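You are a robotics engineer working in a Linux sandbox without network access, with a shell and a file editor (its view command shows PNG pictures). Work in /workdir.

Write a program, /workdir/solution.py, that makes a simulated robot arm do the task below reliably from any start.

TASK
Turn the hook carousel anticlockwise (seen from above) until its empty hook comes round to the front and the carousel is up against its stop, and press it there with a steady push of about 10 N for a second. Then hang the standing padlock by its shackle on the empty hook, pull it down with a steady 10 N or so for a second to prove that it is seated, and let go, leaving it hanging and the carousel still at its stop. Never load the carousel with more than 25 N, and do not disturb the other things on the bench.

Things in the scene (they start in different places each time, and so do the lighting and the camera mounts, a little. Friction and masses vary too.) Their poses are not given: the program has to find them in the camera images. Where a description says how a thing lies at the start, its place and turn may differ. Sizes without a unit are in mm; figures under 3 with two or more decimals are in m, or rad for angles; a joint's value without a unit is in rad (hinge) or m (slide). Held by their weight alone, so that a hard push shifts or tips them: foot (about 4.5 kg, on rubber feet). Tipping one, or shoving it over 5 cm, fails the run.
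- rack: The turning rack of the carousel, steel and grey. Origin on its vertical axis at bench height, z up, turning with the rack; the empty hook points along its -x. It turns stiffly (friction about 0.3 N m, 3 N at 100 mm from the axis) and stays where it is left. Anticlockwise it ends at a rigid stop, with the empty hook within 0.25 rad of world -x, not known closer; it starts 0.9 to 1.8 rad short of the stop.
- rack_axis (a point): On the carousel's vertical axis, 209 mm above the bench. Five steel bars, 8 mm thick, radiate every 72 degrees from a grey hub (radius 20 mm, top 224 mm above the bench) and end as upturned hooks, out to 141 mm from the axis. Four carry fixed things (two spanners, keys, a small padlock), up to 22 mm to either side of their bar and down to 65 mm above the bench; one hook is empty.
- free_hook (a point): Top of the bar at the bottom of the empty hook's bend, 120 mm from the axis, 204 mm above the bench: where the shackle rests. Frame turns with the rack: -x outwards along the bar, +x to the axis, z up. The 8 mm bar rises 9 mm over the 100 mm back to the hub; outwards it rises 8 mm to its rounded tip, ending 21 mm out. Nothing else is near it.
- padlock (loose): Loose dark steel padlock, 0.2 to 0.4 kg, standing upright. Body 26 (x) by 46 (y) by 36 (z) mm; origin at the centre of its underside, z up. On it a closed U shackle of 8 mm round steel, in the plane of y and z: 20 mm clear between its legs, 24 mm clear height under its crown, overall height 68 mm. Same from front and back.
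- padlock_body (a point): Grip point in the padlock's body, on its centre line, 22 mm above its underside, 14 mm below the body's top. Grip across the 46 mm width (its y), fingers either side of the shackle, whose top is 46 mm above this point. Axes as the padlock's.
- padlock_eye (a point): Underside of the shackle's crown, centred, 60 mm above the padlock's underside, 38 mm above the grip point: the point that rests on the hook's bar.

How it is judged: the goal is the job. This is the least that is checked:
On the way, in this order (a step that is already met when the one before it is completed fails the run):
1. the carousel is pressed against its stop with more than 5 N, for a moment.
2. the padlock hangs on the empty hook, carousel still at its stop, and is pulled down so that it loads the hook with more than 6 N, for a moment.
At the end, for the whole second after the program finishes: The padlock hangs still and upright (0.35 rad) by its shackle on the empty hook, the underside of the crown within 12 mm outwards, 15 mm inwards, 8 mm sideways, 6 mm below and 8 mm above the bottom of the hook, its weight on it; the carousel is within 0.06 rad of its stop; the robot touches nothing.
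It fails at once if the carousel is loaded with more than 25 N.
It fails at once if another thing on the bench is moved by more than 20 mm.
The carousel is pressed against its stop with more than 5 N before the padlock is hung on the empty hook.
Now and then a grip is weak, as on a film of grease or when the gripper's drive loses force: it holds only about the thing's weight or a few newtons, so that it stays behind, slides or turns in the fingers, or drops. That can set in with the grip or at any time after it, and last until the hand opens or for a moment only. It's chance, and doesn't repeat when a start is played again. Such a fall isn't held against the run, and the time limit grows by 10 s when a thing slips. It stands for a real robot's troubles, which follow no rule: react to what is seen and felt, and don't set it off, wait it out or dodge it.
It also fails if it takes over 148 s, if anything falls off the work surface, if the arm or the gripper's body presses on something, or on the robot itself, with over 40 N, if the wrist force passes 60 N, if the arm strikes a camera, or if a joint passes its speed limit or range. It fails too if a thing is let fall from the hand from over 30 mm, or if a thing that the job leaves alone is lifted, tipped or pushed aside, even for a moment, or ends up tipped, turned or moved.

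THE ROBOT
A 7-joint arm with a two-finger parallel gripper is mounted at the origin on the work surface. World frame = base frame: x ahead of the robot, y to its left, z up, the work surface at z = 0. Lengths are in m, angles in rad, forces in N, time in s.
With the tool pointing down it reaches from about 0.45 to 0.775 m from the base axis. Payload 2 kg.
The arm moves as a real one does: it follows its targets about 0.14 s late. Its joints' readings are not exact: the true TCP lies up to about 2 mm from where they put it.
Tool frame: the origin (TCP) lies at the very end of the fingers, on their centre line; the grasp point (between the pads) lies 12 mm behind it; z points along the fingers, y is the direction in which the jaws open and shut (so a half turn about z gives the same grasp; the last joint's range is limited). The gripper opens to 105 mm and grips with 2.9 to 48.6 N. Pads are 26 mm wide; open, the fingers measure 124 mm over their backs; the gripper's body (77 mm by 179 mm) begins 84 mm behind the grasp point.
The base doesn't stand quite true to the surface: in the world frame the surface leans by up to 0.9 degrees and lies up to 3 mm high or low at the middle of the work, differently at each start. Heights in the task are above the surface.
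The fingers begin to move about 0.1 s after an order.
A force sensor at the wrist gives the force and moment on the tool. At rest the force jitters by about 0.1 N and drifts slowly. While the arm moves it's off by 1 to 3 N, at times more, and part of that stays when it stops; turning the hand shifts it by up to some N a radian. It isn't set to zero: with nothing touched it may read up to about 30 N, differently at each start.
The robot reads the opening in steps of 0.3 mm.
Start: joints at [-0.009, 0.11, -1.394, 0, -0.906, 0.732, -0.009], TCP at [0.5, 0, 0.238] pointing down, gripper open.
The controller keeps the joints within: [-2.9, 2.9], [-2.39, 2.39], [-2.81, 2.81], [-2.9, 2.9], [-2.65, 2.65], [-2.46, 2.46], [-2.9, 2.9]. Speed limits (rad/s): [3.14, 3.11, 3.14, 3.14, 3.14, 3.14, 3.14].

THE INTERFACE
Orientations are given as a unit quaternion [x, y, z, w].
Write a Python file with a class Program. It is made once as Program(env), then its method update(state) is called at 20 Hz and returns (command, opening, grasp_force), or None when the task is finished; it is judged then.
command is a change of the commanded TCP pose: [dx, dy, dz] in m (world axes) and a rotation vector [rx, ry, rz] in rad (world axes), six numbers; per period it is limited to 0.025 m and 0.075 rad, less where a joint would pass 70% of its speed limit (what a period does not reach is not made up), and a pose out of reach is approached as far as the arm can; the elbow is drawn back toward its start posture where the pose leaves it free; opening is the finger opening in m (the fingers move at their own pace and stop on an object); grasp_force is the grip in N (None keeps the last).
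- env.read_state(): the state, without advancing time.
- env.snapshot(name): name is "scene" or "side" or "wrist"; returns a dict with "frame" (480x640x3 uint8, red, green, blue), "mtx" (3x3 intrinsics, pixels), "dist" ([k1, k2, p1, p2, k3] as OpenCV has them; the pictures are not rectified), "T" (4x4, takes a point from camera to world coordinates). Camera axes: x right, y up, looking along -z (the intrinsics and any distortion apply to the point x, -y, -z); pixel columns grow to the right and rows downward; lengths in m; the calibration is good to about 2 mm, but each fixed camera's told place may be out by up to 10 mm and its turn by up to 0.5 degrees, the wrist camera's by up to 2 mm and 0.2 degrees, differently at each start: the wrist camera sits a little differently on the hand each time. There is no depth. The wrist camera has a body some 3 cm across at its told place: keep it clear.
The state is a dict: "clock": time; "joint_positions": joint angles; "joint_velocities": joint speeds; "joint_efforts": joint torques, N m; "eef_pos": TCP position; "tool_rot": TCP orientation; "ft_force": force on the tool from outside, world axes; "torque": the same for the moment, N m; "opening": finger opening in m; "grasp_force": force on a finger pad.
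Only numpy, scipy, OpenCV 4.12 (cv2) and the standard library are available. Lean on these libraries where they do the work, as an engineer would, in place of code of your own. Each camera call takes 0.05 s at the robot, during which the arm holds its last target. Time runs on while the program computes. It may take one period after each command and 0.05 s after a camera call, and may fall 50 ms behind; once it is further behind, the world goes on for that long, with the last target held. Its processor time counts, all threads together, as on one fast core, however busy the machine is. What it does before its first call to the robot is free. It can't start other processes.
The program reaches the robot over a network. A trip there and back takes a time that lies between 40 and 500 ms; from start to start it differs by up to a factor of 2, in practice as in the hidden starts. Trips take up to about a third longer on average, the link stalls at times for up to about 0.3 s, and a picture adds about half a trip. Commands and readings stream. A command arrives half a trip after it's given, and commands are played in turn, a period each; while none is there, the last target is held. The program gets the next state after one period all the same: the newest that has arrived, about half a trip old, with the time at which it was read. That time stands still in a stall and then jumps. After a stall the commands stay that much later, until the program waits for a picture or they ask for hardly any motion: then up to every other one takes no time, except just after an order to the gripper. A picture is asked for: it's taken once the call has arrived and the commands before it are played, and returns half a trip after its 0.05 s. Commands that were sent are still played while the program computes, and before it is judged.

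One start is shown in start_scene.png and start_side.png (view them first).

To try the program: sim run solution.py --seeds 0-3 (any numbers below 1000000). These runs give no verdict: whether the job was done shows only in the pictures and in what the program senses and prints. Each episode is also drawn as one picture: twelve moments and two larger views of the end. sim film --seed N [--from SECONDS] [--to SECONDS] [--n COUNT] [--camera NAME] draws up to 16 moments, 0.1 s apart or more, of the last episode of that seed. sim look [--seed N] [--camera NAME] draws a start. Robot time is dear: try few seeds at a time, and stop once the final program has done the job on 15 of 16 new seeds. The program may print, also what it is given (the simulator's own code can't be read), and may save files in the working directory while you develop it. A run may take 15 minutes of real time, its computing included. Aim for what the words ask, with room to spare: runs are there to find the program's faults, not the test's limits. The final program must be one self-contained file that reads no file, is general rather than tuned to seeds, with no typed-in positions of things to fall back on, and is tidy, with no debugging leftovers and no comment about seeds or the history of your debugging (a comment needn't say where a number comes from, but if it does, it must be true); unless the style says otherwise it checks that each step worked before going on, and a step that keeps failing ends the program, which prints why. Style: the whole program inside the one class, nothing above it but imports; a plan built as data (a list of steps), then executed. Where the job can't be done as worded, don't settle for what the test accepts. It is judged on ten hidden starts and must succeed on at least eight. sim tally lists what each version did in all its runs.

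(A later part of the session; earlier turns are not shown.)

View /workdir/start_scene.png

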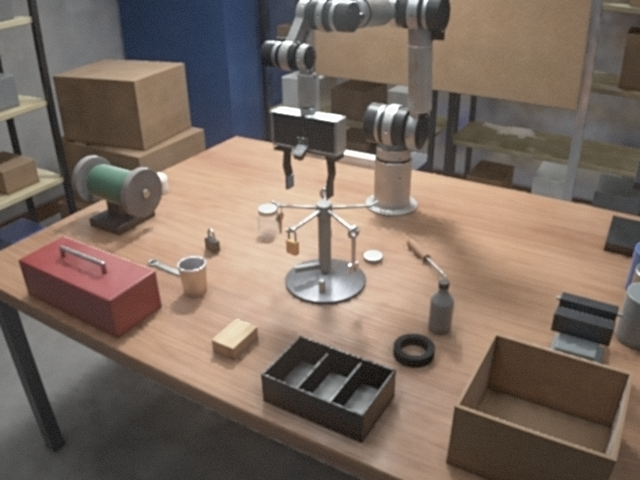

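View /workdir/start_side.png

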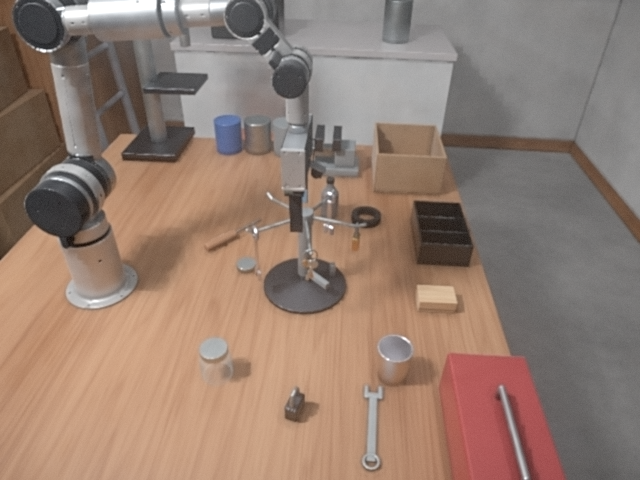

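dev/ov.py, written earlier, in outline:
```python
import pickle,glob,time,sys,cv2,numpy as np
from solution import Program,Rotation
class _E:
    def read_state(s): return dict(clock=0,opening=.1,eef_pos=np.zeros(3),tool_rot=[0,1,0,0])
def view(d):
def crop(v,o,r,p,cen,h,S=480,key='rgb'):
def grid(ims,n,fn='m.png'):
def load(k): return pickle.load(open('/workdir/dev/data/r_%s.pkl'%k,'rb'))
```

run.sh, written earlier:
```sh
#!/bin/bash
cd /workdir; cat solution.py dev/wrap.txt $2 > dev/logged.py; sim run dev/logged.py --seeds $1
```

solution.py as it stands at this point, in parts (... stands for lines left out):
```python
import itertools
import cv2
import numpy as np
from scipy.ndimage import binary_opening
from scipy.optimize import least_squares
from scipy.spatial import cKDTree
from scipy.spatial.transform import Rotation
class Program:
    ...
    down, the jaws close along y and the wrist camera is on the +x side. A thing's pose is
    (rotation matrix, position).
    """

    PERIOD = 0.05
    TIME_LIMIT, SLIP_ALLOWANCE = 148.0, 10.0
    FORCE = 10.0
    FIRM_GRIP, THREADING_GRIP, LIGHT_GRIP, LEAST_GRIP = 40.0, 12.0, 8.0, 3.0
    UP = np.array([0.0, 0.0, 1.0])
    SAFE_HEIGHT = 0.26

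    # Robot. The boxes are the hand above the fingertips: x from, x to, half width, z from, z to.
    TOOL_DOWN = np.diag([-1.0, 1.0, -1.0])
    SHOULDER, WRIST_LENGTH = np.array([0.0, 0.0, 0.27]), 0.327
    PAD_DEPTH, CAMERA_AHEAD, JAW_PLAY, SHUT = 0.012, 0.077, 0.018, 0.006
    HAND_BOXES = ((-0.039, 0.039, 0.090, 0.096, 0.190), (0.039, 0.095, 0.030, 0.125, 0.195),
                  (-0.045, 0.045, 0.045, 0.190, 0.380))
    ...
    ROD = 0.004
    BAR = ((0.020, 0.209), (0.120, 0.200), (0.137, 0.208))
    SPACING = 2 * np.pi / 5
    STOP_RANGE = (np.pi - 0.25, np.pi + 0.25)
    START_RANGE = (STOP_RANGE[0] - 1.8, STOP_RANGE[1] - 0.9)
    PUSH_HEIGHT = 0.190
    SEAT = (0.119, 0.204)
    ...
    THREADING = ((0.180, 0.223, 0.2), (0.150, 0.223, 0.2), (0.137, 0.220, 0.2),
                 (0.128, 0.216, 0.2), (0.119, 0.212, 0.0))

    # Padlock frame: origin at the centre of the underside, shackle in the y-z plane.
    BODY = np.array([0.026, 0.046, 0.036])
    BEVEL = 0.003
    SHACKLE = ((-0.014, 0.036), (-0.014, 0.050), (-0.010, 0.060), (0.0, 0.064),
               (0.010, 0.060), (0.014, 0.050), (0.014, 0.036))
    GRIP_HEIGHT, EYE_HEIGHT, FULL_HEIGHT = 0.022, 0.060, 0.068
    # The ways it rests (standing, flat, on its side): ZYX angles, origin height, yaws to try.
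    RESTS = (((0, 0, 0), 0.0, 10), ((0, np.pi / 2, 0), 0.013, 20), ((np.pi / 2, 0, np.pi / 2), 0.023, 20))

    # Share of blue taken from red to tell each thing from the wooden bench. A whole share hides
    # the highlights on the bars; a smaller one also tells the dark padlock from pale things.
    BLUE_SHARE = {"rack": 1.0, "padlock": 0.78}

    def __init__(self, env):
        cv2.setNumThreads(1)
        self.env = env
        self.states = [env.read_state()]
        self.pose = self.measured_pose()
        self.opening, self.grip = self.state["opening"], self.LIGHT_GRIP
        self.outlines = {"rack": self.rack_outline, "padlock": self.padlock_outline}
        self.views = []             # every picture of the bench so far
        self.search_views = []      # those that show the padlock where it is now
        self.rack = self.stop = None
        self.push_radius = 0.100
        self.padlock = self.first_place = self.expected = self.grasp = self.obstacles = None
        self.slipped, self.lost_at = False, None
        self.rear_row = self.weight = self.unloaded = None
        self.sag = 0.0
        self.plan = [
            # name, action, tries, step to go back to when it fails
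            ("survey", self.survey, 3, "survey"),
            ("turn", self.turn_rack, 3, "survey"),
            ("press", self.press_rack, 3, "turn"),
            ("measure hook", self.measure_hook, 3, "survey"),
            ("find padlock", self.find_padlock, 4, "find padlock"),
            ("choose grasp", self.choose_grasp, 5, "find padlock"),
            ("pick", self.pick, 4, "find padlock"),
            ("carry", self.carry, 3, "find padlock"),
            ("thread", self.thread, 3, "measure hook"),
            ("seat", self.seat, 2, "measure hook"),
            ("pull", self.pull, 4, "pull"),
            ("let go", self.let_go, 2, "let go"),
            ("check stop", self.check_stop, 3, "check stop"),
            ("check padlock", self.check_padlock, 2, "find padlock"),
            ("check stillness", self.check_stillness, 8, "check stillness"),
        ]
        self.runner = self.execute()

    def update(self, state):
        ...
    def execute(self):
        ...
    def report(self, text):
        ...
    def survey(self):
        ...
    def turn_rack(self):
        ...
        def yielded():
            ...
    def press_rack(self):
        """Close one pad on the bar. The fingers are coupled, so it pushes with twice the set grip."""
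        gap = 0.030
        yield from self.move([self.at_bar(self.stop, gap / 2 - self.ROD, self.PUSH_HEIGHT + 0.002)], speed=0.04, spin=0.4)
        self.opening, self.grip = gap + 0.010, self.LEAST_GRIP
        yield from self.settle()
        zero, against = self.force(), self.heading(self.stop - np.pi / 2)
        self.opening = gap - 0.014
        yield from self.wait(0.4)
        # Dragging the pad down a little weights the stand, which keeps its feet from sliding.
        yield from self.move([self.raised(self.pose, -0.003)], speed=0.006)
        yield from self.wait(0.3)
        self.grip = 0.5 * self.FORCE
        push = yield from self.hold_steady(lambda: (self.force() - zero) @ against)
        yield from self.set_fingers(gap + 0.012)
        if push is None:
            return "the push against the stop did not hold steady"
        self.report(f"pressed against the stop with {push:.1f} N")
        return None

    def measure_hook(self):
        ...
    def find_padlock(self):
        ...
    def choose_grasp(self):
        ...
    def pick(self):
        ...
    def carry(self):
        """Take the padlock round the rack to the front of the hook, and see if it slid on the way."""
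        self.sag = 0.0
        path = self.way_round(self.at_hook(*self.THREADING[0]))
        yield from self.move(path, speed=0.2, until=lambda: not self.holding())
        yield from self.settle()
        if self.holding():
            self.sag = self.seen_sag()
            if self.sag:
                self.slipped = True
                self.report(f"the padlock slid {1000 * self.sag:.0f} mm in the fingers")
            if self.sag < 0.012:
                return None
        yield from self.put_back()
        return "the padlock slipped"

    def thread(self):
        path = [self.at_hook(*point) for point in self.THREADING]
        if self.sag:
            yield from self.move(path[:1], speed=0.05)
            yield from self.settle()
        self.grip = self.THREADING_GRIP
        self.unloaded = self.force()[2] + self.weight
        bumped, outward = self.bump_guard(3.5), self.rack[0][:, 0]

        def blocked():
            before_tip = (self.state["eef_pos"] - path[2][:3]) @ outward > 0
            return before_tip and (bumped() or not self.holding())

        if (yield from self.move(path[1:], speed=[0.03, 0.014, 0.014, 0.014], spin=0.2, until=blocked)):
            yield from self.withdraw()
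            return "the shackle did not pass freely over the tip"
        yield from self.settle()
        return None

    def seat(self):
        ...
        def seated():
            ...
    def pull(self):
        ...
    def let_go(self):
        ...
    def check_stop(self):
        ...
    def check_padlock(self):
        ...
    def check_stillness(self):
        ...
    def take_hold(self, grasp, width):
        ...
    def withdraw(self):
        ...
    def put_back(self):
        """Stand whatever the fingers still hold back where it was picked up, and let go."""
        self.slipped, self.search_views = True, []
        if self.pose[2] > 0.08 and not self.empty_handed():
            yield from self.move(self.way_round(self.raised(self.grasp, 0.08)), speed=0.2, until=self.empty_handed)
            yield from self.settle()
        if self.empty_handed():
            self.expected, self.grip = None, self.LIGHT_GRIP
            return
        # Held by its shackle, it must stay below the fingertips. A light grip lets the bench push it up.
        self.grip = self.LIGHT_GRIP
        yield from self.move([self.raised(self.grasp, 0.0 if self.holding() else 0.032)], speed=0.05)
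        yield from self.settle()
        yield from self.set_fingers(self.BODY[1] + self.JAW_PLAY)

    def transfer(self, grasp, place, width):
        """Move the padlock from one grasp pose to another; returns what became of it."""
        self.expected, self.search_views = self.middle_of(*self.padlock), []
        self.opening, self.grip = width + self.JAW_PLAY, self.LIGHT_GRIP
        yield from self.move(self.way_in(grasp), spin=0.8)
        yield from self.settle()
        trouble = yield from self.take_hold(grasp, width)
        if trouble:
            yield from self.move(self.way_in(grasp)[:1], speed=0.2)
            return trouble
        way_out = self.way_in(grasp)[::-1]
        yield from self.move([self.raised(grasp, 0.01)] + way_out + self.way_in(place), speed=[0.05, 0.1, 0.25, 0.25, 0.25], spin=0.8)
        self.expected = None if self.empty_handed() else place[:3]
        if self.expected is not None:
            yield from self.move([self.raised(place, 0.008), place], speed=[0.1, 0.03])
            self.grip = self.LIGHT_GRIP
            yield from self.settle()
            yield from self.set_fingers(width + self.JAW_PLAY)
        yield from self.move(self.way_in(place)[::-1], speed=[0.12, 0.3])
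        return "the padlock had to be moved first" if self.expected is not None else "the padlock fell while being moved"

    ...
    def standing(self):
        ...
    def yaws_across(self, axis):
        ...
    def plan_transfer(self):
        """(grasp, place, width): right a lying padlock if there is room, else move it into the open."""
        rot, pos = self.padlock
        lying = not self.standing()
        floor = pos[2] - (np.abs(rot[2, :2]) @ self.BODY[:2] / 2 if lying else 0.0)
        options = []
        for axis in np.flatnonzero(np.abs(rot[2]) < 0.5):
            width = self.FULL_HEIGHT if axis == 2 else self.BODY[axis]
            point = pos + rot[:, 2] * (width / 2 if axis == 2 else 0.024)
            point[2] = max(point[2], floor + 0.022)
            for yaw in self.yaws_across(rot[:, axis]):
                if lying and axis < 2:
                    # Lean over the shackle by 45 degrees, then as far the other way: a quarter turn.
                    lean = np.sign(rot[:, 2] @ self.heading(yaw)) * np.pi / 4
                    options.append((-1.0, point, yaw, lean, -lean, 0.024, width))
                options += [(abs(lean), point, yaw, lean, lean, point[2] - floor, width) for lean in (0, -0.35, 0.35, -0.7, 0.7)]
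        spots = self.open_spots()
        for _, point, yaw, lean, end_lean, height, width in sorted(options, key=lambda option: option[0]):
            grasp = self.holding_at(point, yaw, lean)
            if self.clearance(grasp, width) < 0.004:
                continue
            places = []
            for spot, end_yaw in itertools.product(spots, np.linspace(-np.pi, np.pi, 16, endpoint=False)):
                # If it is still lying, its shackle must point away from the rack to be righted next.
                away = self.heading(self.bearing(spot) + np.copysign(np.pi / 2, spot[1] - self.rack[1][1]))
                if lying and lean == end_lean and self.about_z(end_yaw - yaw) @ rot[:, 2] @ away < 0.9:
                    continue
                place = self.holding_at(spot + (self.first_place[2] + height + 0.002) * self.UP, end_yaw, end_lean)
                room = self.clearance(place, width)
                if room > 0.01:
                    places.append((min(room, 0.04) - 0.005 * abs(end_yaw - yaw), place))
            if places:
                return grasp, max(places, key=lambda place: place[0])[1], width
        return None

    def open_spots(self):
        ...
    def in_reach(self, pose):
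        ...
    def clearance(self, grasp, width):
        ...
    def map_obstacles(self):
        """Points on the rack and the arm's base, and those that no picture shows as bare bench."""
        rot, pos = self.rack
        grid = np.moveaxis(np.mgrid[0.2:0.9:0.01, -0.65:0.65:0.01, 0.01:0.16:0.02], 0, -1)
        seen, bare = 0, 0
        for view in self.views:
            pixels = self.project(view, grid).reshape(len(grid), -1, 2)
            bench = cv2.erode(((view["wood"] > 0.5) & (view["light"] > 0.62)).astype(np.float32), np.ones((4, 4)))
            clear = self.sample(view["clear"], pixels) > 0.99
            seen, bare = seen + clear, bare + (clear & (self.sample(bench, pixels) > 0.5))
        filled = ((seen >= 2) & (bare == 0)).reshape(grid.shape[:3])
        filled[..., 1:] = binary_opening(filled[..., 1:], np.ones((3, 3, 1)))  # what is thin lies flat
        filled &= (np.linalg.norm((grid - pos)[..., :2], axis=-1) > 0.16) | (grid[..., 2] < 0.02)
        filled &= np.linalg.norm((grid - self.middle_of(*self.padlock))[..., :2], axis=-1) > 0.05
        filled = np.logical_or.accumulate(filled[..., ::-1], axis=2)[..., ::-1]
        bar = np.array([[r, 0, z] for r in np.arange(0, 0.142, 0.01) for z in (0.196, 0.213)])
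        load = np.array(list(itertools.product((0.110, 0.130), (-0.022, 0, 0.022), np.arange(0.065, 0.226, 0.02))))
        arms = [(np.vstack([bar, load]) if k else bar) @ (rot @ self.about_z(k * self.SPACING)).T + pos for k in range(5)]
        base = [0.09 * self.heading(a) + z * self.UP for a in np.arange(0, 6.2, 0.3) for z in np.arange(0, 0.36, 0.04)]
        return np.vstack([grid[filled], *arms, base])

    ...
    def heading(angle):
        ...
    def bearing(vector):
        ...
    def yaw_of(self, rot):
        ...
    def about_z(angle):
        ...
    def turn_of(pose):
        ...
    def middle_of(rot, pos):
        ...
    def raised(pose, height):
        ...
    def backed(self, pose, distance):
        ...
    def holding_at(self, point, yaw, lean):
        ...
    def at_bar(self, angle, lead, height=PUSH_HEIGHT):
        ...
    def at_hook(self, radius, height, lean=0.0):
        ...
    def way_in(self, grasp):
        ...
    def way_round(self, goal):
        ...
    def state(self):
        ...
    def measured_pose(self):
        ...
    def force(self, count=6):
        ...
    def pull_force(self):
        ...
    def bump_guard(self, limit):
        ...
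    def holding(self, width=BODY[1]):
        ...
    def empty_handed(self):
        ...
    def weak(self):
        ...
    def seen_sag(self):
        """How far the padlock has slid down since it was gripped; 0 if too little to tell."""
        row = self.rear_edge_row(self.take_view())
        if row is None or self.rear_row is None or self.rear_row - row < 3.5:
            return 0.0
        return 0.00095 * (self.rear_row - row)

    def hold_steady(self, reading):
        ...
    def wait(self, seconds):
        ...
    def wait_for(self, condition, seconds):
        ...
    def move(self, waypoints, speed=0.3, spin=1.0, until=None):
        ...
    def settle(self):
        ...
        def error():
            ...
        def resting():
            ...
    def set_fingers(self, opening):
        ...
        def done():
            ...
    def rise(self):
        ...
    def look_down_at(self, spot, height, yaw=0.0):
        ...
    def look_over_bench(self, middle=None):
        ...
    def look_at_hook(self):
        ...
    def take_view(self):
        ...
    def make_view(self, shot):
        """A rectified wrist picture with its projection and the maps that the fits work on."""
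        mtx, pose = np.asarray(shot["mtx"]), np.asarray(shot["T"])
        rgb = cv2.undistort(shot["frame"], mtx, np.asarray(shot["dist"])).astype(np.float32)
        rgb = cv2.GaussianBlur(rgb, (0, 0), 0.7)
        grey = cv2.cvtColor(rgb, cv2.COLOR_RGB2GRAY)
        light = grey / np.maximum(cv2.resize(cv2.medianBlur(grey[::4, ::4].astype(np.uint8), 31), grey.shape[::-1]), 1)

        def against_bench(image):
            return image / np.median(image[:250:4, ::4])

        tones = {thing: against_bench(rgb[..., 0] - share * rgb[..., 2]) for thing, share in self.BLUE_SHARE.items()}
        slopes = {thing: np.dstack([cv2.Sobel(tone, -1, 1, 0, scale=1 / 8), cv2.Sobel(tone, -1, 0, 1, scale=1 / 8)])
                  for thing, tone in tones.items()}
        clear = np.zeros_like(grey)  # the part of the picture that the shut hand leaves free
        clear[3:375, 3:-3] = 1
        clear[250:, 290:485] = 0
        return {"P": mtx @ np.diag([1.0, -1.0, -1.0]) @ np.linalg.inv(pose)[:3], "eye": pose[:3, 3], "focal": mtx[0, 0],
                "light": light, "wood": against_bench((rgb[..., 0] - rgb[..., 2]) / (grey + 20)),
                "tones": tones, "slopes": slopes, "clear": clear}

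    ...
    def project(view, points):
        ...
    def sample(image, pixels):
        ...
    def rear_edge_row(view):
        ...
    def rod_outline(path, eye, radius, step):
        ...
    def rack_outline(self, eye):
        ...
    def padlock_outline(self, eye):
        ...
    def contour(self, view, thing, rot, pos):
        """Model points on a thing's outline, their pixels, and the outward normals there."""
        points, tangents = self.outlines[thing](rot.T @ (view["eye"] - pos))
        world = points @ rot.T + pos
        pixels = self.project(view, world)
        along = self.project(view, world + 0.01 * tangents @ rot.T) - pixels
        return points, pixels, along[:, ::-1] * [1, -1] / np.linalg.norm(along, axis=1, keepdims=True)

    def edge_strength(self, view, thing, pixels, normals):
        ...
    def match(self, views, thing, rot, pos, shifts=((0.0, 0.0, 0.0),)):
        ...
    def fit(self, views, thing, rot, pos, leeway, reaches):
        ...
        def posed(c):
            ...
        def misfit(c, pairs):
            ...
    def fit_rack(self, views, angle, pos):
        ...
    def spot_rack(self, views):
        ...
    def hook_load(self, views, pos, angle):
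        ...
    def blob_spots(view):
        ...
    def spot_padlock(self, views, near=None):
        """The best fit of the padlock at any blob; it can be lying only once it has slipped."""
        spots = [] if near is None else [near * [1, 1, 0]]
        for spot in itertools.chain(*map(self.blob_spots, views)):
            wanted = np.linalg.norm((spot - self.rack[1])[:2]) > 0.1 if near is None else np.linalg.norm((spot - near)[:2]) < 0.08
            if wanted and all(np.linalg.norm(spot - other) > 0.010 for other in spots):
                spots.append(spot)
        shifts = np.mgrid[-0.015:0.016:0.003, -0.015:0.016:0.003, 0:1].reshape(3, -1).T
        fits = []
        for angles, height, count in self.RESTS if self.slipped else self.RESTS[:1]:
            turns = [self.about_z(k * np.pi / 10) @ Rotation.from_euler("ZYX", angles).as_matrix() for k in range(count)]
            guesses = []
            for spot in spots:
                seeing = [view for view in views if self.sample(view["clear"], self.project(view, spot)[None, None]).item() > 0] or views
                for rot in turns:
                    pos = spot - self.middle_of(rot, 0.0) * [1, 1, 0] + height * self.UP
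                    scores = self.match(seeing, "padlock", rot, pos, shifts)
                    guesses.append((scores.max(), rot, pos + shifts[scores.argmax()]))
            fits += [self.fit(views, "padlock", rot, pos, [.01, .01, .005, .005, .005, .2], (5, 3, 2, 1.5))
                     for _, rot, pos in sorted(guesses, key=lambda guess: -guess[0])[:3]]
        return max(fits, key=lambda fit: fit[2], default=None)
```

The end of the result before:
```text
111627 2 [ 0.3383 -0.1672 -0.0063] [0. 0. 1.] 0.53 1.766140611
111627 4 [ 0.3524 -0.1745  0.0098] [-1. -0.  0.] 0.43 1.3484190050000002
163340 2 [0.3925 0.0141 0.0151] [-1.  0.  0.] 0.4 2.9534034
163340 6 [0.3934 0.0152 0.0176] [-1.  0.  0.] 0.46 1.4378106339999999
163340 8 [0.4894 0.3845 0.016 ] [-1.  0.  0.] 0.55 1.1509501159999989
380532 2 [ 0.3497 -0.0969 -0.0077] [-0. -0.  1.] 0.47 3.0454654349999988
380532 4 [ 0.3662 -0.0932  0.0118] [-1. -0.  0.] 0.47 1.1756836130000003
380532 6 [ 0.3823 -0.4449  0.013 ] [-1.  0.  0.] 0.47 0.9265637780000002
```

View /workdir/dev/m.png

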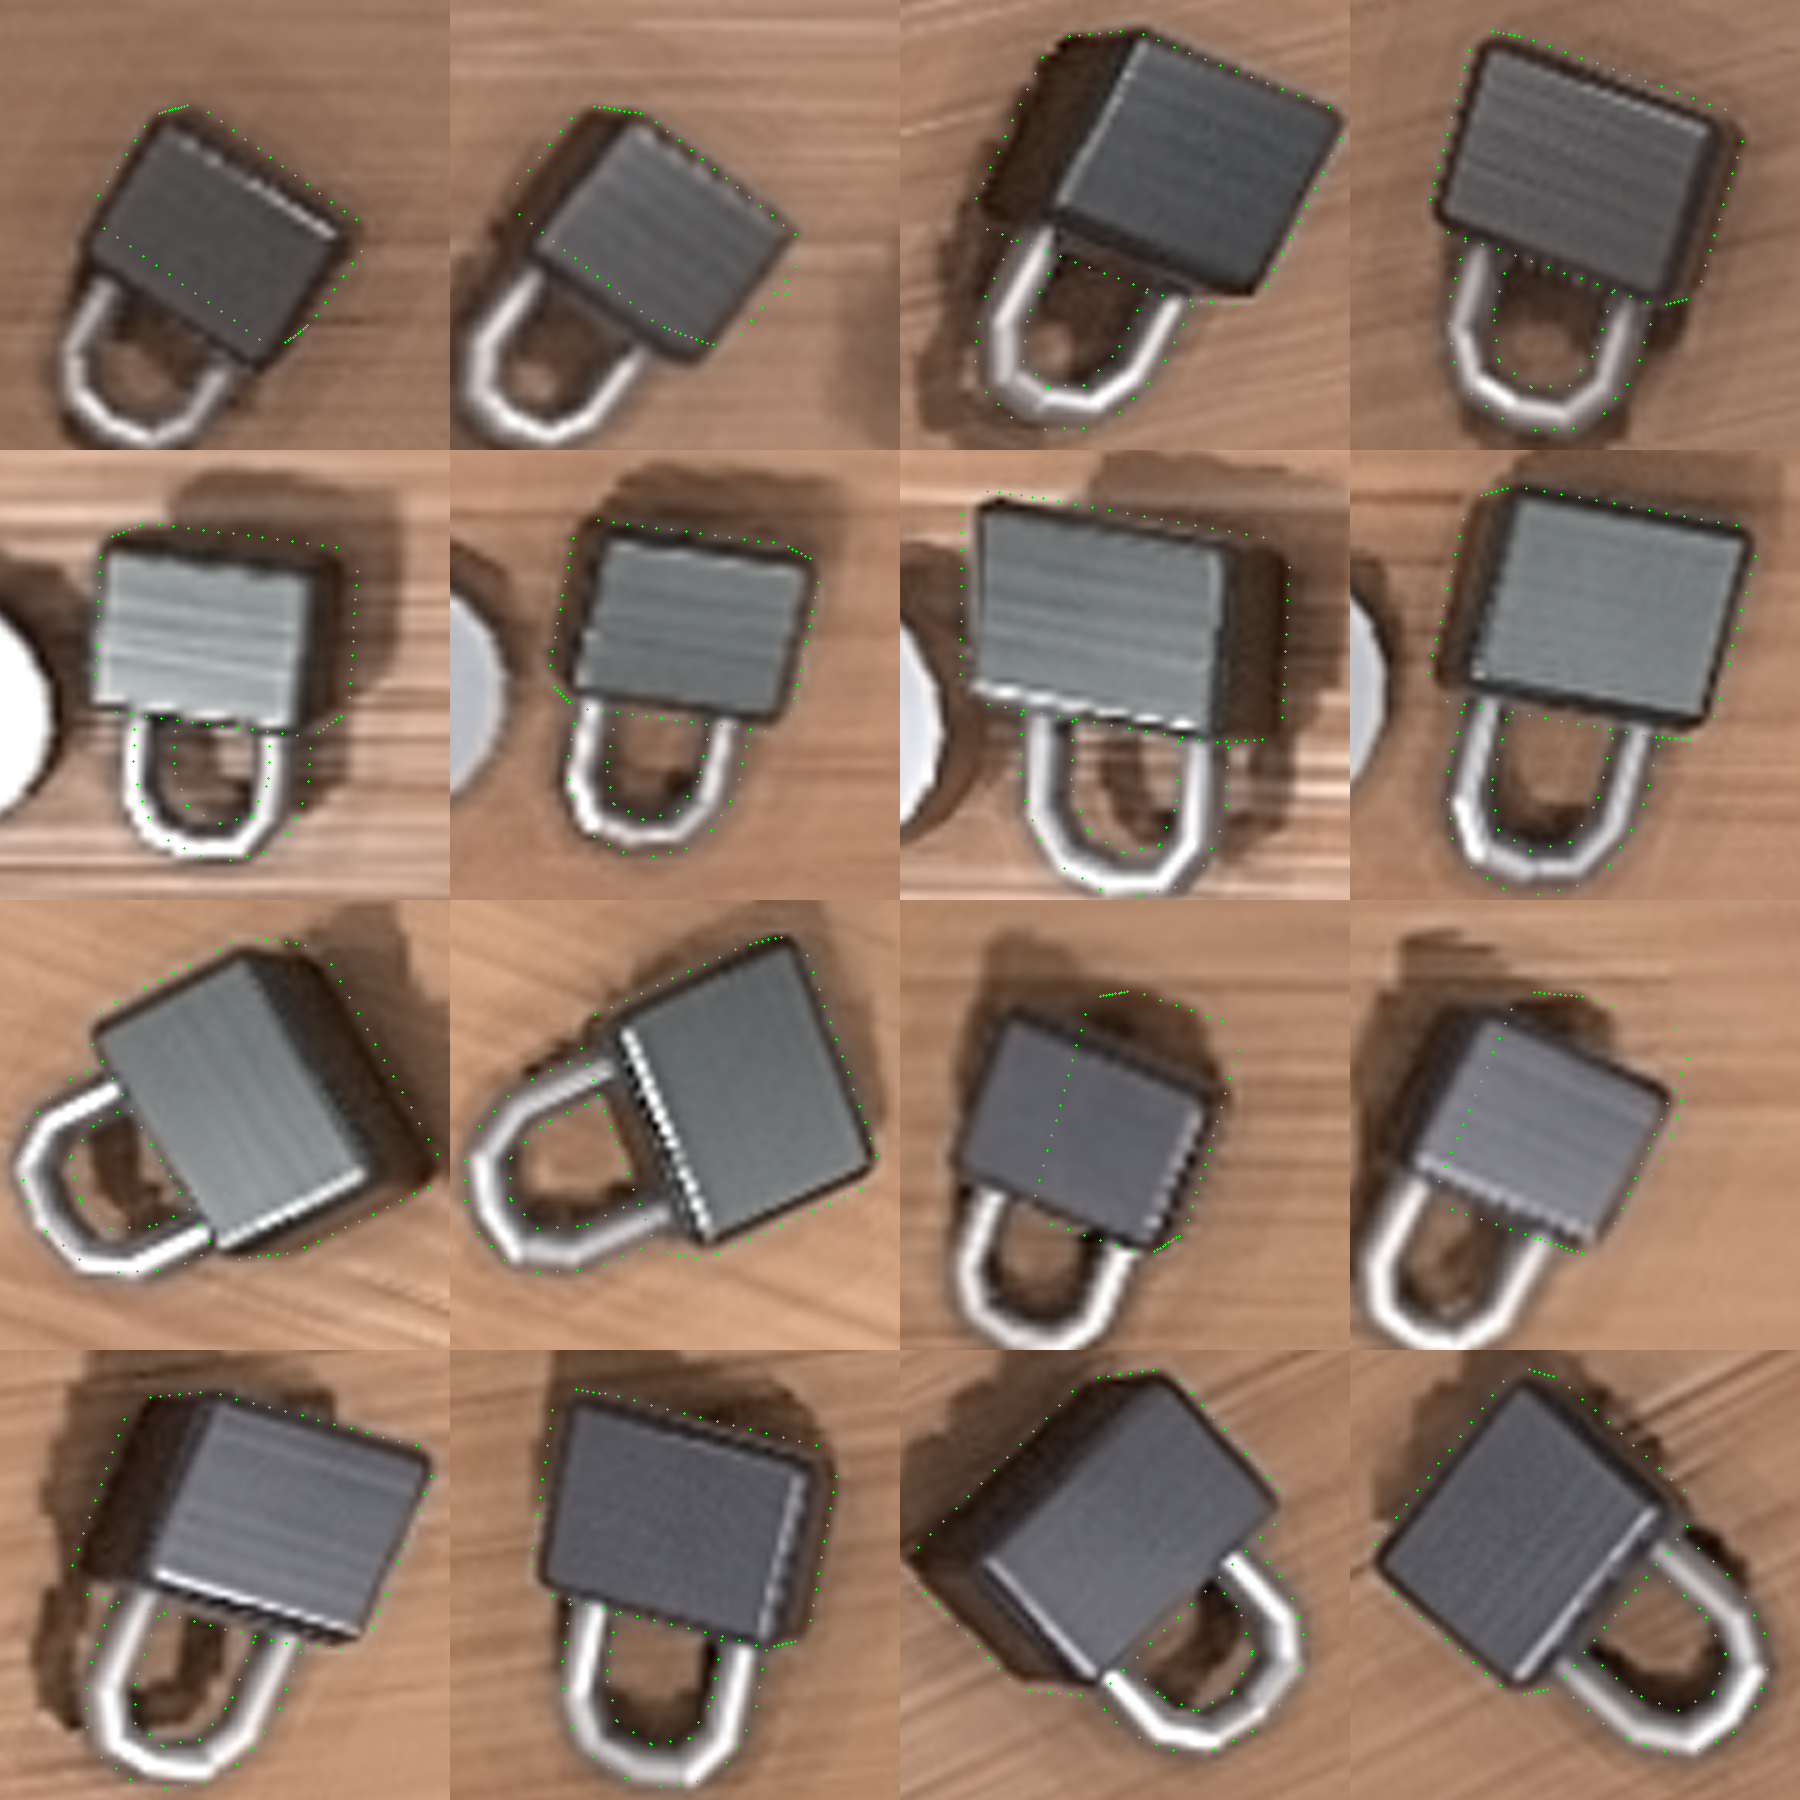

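```bash
cd /workdir/dev; cat > t16.py <<'E'
from ov import *
from multiprocessing import Pool
np.set_printoptions(precision=2,linewidth=200)
V.SHACKLE=((-0.014,0.036),(-0.014,0.051),(-0.011,0.059),(-0.004,0.064),(0.004,0.064),(0.011,0.059),(0.014,0.051),(0.014,0.036))
C=[]
for k,sets in ((111627,[(2,4,[.345,-.16],0),(4,6,[.335,-.185],1)]),(163340,[(2,4,[.37,.015],0),(6,8,[.37,.015],1),(8,10,[.47,.40],1)]),(380532,[(2,4,[.345,-.09],0),(4,6,[.345,-.09],1),(6,8,[.36,-.46],1)])):
    sh,log,notes=pickle.load(open('old/drop_%d.pkl'%k,'rb')); F=[d for t,d,s in sh if t=='find padlock']
    for a,b,p,cl in sets: C.append((F[a:b],note(notes,'pick')[2],np.r_[p,0],1,cl))
for k in (111627,122040,136187,380532,9841,314370):
    sh,log,notes=pickle.load(open('old/r_%d.pkl'%k,'rb')); g=lambda tag:[d for t,d,s in sh if t==tag]; p=note(notes,'pick')[3][1]; r=note(notes,'pick')[2]
    C.append((g('survey')[:2]+g('measure hook')[:2],r,p,0,0)); C.append((g('find padlock')[4:6] if k==122040 else g('find padlock')[:2],r,p,0,1))
RS=V.RESTS; BS=V.blob_spots
def job(a):
    (K,e,sat),(F,rack,p,cls,close)=a; V.rack=rack; V.slipped=True
    vs=[]
    for d in F:
        v=view(d); rgb=cv2.GaussianBlur(v['rgb'].astype(np.float32),(0,0),.7); t=(rgb[...,0]-K*rgb[...,2])/(rgb.mean(2)+20)**e; t/=np.median(t[:250]); t*=.1/sat
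        v['slopes']['padlock']=np.dstack([cv2.Sobel(t,-1,1,0,scale=1/8),cv2.Sobel(t,-1,0,1,scale=1/8)]); vs.append(v)
    V.blob_spots=BS; out=[]
    for i in range(3): V.RESTS=RS[i:i+1]; out.append(V.spot_padlock(vs,p)[2])
    fs=0
    if not close:
        V.RESTS=RS if cls else RS[:1]; V.blob_spots=lambda v:[x for x in BS(v) if np.linalg.norm((x-p)[:2])>.06]; fs=V.spot_padlock(vs)[2]
    return out[cls],max(out[:cls]+out[cls+1:]),fs
with Pool(4) as P:
  for var in ((.78,0,.1),(.78,.5,.1),(.78,.5,.06),(.9,.6,.08),(.7,.7,.07),(.78,0,.05)):
    o=np.array(P.map(job,[(var,c) for c in C])); print(var); print(o.T)
E
time python3 t16.py
```

```text
(0.78, 0, 0.1)
[[0.46 0.44 0.41 0.47 0.56 0.46 0.49 0.49 0.62 0.58 0.58 0.58 0.64 0.51 0.55 0.62 0.68 0.6  0.59 0.57]
 [0.53 0.42 0.35 0.32 0.48 0.46 0.31 0.37 0.36 0.37 0.31 0.32 0.31 0.28 0.46 0.38 0.51 0.31 0.39 0.29]
 [0.28 0.   0.33 0.   0.   0.38 0.   0.   0.36 0.   0.34 0.   0.36 0.   0.37 0.   0.34 0.   0.29 0.  ]]
(0.78, 0.5, 0.1)
[[0.51 0.47 0.47 0.49 0.56 0.56 0.56 0.54 0.4  0.42 0.35 0.41 0.51 0.43 0.47 0.56 0.49 0.46 0.41 0.45]
 [0.47 0.36 0.35 0.32 0.46 0.45 0.32 0.38 0.28 0.32 0.21 0.22 0.26 0.25 0.39 0.38 0.38 0.24 0.26 0.23]
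 [0.36 0.   0.32 0.   0.   0.36 0.   0.   0.37 0.   0.37 0.   0.34 0.   0.39 0.   0.4  0.   0.38 0.  ]]
(0.78, 0.5, 0.06)
[[0.69 0.63 0.64 0.65 0.72 0.73 0.73 0.71 0.56 0.59 0.49 0.57 0.69 0.6  0.62 0.74 0.67 0.64 0.58 0.62]
 [0.64 0.48 0.47 0.46 0.61 0.59 0.45 0.52 0.4  0.43 0.31 0.31 0.38 0.35 0.52 0.51 0.52 0.33 0.38 0.32]
 [0.51 0.   0.45 0.   0.   0.5  0.   0.   0.5  0.   0.54 0.   0.49 0.   0.54 0.   0.55 0.   0.54 0.  ]]
(0.9, 0.6, 0.08)
[[0.66 0.6  0.61 0.62 0.66 0.75 0.69 0.67 0.35 0.44 0.32 0.42 0.55 0.48 0.5  0.64 0.4  0.5  0.41 0.46]
 [0.57 0.42 0.52 0.47 0.57 0.59 0.45 0.5  0.34 0.36 0.28 0.24 0.32 0.31 0.42 0.45 0.35 0.27 0.35 0.26]
 [0.54 0.   0.42 0.   0.   0.51 0.   0.   0.52 0.   0.6  0.   0.57 0.   0.57 0.   0.56 0.   0.55 0.  ]]
(0.7, 0.7, 0.07)
[[0.6  0.54 0.55 0.56 0.63 0.68 0.65 0.63 0.4  0.45 0.33 0.41 0.55 0.46 0.5  0.63 0.47 0.5  0.42 0.47]
 [0.53 0.4  0.43 0.4  0.53 0.53 0.39 0.44 0.33 0.36 0.24 0.23 0.31 0.29 0.43 0.44 0.38 0.25 0.33 0.25]
 [0.44 0.   0.39 0.   0.   0.44 0.   0.   0.45 0.   0.46 0.   0.43 0.   0.47 0.   0.47 0.   0.46 0.  ]]
(0.78, 0, 0.05)
[[0.61 0.58 0.59 0.67 0.73 0.66 0.68 0.67 0.81 0.76 0.77 0.76 0.85 0.7  0.71 0.82 0.86 0.8  0.75 0.76]
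 [0.7  0.53 0.5  0.46 0.68 0.61 0.45 0.57 0.52 0.52 0.45 0.45 0.42 0.4  0.6  0.54 0.67 0.37 0.49 0.4 ]
 [0.38 0.   0.5  0.   0.   0.47 0.   0.   0.48 0.   0.44 0.   0.53 0.   0.52 0.   0.56 0.   0.5  0.  ]]

real	1m15.568s
user	4m3.682s
sys	0m3.196s
```

```bash
cd /workdir; python3 - <<'E'
s=open('solution.py').read()
def R(a,b):
    global s
    assert s.count(a)==1,(a,s.count(a)); s=s.replace(a,b)
i=s.index("    SHACKLE = "); j=s.index("    GRIP_HEIGHT, EYE")
s=s[:i]+'''    SHACKLE = ((-0.014, 0.036), (-0.014, 0.051), (-0.011, 0.059), (-0.004, 0.064),
               (0.004, 0.064), (0.011, 0.059), (0.014, 0.051), (0.014, 0.036))
'''+s[j:]
i=s.index("    # The ways it rests"); j=s.index("    def __init__")
s=s[:i]+'''    # The ways it rests (standing, flat, on its side): model, ZYX angles, origin height, yaws to try.
    RESTS = (("padlock", (0, 0, 0), 0.0, 10), ("lying padlock", (0, np.pi / 2, 0), 0.013, 20),
             ("lying padlock", (np.pi / 2, 0, np.pi / 2), 0.023, 20))

    # Each model is told from the wooden bench by a tone, (red - share * blue) / brightness ** power:
    # share, power, gain. A whole share hides highlights, and the power evens out shadows.
    TONES = {"rack": (1.0, 0.0, 1.0), "padlock": (0.78, 0.0, 1.0), "lying padlock": (0.9, 0.6, 1.25)}

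'''+s[j:]
R('''        self.outlines = {"rack": self.rack_outline, "padlock": self.padlock_outline}
''','')
R('''        points, tangents = self.outlines[thing](rot.T @ (view["eye"] - pos))''','''        outline = self.rack_outline if thing == "rack" else self.padlock_outline
        points, tangents = outline(rot.T @ (view["eye"] - pos))''')
R('''        tones = {thing: against_bench(rgb[..., 0] - share * rgb[..., 2]) for thing, share in self.BLUE_SHARE.items()}''',
'''        tones = {thing: gain * against_bench((rgb[..., 0] - share * rgb[..., 2]) / (grey + 20) ** power)
                 for thing, (share, power, gain) in self.TONES.items()}''')
R("for angles, height, count in self.RESTS","for thing, angles, height, count in self.RESTS")
R('self.match(seeing, "padlock",','self.match(seeing, thing,')
R('fits += [self.fit(views, "padlock",','fits += [self.fit(views, thing,')
R('''        filled &= np.linalg.norm((grid - self.middle_of(*self.padlock))[..., :2], axis=-1) > 0.05
''','''        # The padlock is no obstacle to itself. Where it first stood, no picture may show the bench bare.
        filled &= np.linalg.norm((grid - self.first_place)[..., :2], axis=-1) > 0.05
        inside = np.abs((grid - self.padlock[1]) @ self.padlock[0] - self.FULL_HEIGHT / 2 * self.UP)
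        filled &= np.any(inside > [0.019, 0.029, 0.040], axis=-1)
''')
R("FIRM_GRIP, THREADING_GRIP, LIGHT_GRIP, LEAST_GRIP = 40.0, 12.0, 8.0, 3.0","FIRM_GRIP, LIGHT_GRIP, LEAST_GRIP = 40.0, 8.0, 3.0")
R('''        self.grip = self.THREADING_GRIP
''','')
R("speed=[0.03, 0.014, 0.014, 0.014], spin=0.2","speed=[0.035, 0.010, 0.014, 0.014], spin=0.22")
R('''        # Held by its shackle, it must stay below the fingertips. A light grip lets the bench push it up.
        self.grip = self.LIGHT_GRIP
        yield from self.move([self.raised(self.grasp, 0.0 if self.holding() else 0.032)], speed=0.05)
''','''        # If held by the shackle, the body must stay below the fingertips. The last stretch is made
        # with a light grip, which lets the bench push the padlock back up.
        rest = self.raised(self.grasp, 0.0 if self.holding() else 0.032)
        yield from self.move([self.raised(rest, 0.03)], speed=0.06)
        self.grip = self.LIGHT_GRIP
        yield from self.move([rest], speed=0.04)
''')
R('''        way_out = self.way_in(grasp)[::-1]
        yield from self.move([self.raised(grasp, 0.01)] + way_out + self.way_in(place), speed=[0.05, 0.1, 0.25, 0.25, 0.25], spin=0.8)
        self.expected = None if self.empty_handed() else place[:3]
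        if self.expected is not None:
            yield from self.move([self.raised(place, 0.008), place], speed=[0.1, 0.03])
            self.grip = self.LIGHT_GRIP
            yield from self.settle()
            yield from self.set_fingers(width + self.JAW_PLAY)
''','''        path = self.way_in(grasp)[::-1] + self.way_in(place)
        if np.linalg.norm((place - grasp)[:3]) < 0.05 and grasp[3] == place[3]:
            path = [self.raised(grasp, 0.04), self.raised(place, 0.04)]
        yield from self.move([self.raised(grasp, 0.01)], speed=0.06)
        yield from self.move(path, speed=0.25, spin=0.8)
        self.expected = None if self.empty_handed() else place[:3]
        if self.expected is not None:
            yield from self.move([self.raised(place, 0.008), place], speed=[0.1, 0.03])
            self.grip = self.LIGHT_GRIP
            yield from self.set_fingers(width + self.JAW_PLAY, pause=0.4)
''')
s=s.replace('''            yield from self.set_fingers(width + self.JAW_PLAY, pause=0.4)''','''            yield from self.wait(0.4)
            yield from self.set_fingers(width + self.JAW_PLAY)''')
R('''            places = []
            for spot, end_yaw''','''            if lean != end_lean:
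                place = self.holding_at(np.r_[point[:2], floor + height + 0.002], yaw, end_lean)
                if self.clearance(place, width) > 0.01 and np.linalg.norm((point - self.rack[1])[:2]) > 0.25:
                    return grasp, place, width
            places = []
            for spot, end_yaw''')
R("return 0.00095 * (self.rear_row - row)","return 0.00085 * (self.rear_row - row)")
R("if self.sag < 0.012:","if self.sag < 0.011:")
open('solution.py','w').write(s)
E
cd dev; python3 - <<'E'
s=open('t16.py').read()
i=s.index("    vs=[]\n"); j=s.index("    V.blob_spots=BS; out")
s=s[:i]+"    vs=[view(d) for d in F]\n"+s[j:]
s=s.replace("((.78,0,.1),(.78,.5,.1),(.78,.5,.06),(.9,.6,.08),(.7,.7,.07),(.78,0,.05))","((0,0,0),)").replace("V.RESTS=RS if cls else RS[:1]","V.RESTS=RS")
open('t17.py','w').write(s)
E
python3 t17.py; python3 - <<'E'
from ov import *
sh,log,notes=load(278924)
a,b=[view(d) for t,d,s in sh if t in('pick','carry')]
print(V.rear_edge_row(a),V.rear_edge_row(b))
z=lambda v:cv2.resize(v['rgb'][245:365,285:335,::-1],None,fx=6,fy=6,interpolation=cv2.INTER_CUBIC)
grid([z(a),z(b)],2)
L=[l[0] for l in log if l[2] in('seat','pull')]; r,c=note(notes,'pick')[2]; f0=L[0]['ft_force'][2]; s=[x for x in L if x['ft_force'][2]>f0+2][0]; print(r.T@(s['eef_pos']-c))
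E
```

View /workdir/dev/m.png

```text
(0, 0, 0)
[[0.66 0.6  0.61 0.62 0.66 0.74 0.69 0.67 0.62 0.58 0.58 0.58 0.64 0.51 0.55 0.62 0.68 0.6  0.59 0.57]
 [0.53 0.42 0.4  0.45 0.48 0.46 0.43 0.37 0.34 0.36 0.28 0.24 0.32 0.3  0.42 0.45 0.35 0.27 0.34 0.26]
 [0.36 0.   0.37 0.   0.   0.38 0.   0.   0.39 0.   0.45 0.   0.41 0.   0.44 0.   0.49 0.   0.4  0.  ]]
338.0080161945798 326.7751633177106
[ 0.1186 -0.0004  0.1674]
```

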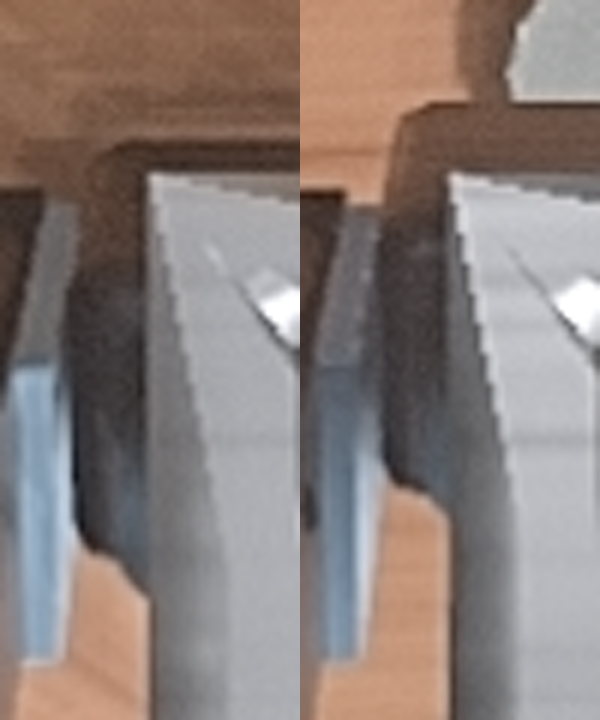

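```bash
cd /workdir; sed -i 's/return 0.00085 \*/return 0.00095 */; s/if self.sag < 0.011:/if self.sag < 0.012:/' solution.py
(cat dev/hack.txt; echo "_MODES={637936:('slide',.018,0),122040:('carry',20,'drop'),111627:('carry',30,'drop'),163340:('thread',8,'drop')}") > dev/h.txt; dev/run.sh 10,13,15,17 dev/h.txt | grep -v printed
```

```text
seed 10: ran (147.49 s, 5.62 s of it while the program computed)
  peaks (forces smoothed over 0.04 s; joint_speed as a share of its limit): {'wrist_N': 11.01, 'joint_speed': 0.33}
    /workdir/dev/data/r_163340.pkl
       4.2 s  carousel at [ 0.634 -0.049  0.001], empty hook at 1.63 rad
      16.7 s  stop felt at 2.98 rad
      22.5 s  pressed against the stop with 10.1 N
      32.4 s  padlock standing at [0.46  0.396 0.005]
       INJECT ('thread', 8, 'drop') 47.8167 [ 0.46  -0.019  0.175 -0.171  0.2    0.   ]
      50.5 s  'thread': the shackle did not pass freely over the tip; back to 'measure hook'
      66.8 s  padlock lying at [0.398 0.008 0.017]
      85.0 s  'choose grasp': the padlock had to be moved first; back to 'find padlock'
      89.6 s  padlock lying at [0.46  0.43  0.018]
     105.5 s  'choose grasp': the padlock had to be moved first; back to 'find padlock'
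     110.4 s  padlock standing at [0.43  0.444 0.005]
     136.2 s  pulled down with 10.5 N
     142.1 s  padlock hangs [-1.7 -0.7  1. ] mm from the bottom of the hook
     144.9 s  done: the padlock hangs still on the hook and the carousel is at its stop
seed 13: ran (94.67 s, 8.69 s of it while the program computed)
  peaks (forces smoothed over 0.04 s; joint_speed as a share of its limit): {'wrist_N': 12.66, 'joint_speed': 0.39}
    /workdir/dev/data/r_122040.pkl
       4.3 s  carousel at [ 0.607 -0.047  0.002], empty hook at 1.29 rad
      17.8 s  stop felt at 3.00 rad
      23.4 s  pressed against the stop with 10.0 N
      32.8 s  padlock standing at [0.587 0.35  0.003]
       INJECT ('carry', 20, 'drop') 44.675 [ 0.568  0.307  0.176 -1.211  0.023  0.   ]
      46.6 s  'carry': the padlock slipped; back to 'find padlock'
      58.4 s  'find padlock': the padlock is not clearly seen; back to 'find padlock'
      71.7 s  'find padlock': the padlock is not clearly seen; back to 'find padlock'
      77.9 s  'find padlock': no padlock in sight; back to 'find padlock'
      91.7 s  giving up, 'find padlock' keeps failing: the padlock is not clearly seen
seed 15: ran (128.65 s, 4.55 s of it while the program computed)
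  peaks (forces smoothed over 0.04 s; joint_speed as a share of its limit): {'wrist_N': 13.0, 'joint_speed': 0.49}
    /workdir/dev/data/r_111627.pkl
       4.0 s  carousel at [0.501 0.071 0.   ], empty hook at 1.63 rad
      15.3 s  stop felt at 2.93 rad
      20.2 s  pressed against the stop with 10.0 N
      29.6 s  padlock standing at [ 0.466 -0.35  -0.005]
       INJECT ('carry', 30, 'drop') 39.2917 [ 0.423 -0.215  0.174 -0.539  0.058  0.   ]
      40.8 s  'carry': the padlock slipped; back to 'find padlock'
      50.6 s  padlock lying at [ 0.356 -0.159  0.011]
      65.4 s  'choose grasp': the padlock had to be moved first; back to 'find padlock'
      69.6 s  padlock lying at [ 0.427 -0.404  0.008]
      83.5 s  'choose grasp': the padlock had to be moved first; back to 'find padlock'
      88.0 s  padlock standing at [ 0.395 -0.414 -0.006]
     113.5 s  'pull': the grip did not hold a steady pull; back to 'pull'
     119.0 s  pulled down with 10.3 N
     124.8 s  padlock hangs [-1.5 -0.1  0.5] mm from the bottom of the hook
     126.7 s  done: the padlock hangs still on the hook and the carousel is at its stop
seed 17: ran (100.85 s, 2.8 s of it while the program computed)
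  peaks (forces smoothed over 0.04 s; joint_speed as a share of its limit): {'wrist_N': 18.97, 'joint_speed': 0.4}
    /workdir/dev/data/r_637936.pkl
       4.3 s  carousel at [ 0.62  -0.117  0.003], empty hook at 1.47 rad
      17.6 s  stop felt at 3.07 rad
      23.0 s  pressed against the stop with 10.0 N
      32.1 s  padlock standing at [ 0.53  -0.361 -0.001]
       INJECT ('slide', 0.018, 0)
      51.2 s  the padlock slid 14 mm in the fingers
      58.8 s  'carry': the padlock slipped; back to 'find padlock'
      65.6 s  padlock standing at [ 0.531 -0.362 -0.001]
      90.6 s  pulled down with 10.5 N
      96.1 s  padlock hangs [-0.6 -0.4  0.4] mm from the bottom of the hook
      98.6 s  done: the padlock hangs still on the hook and the carousel is at its stop
seed 10 drawn, picture: /workdir/pics/film_33_10.png
seed 13 drawn, picture: /workdir/pics/film_33_13.png
seed 15 drawn, picture: /workdir/pics/film_33_15.png
seed 17 drawn, picture: /workdir/pics/film_33_17.png
4 run
```

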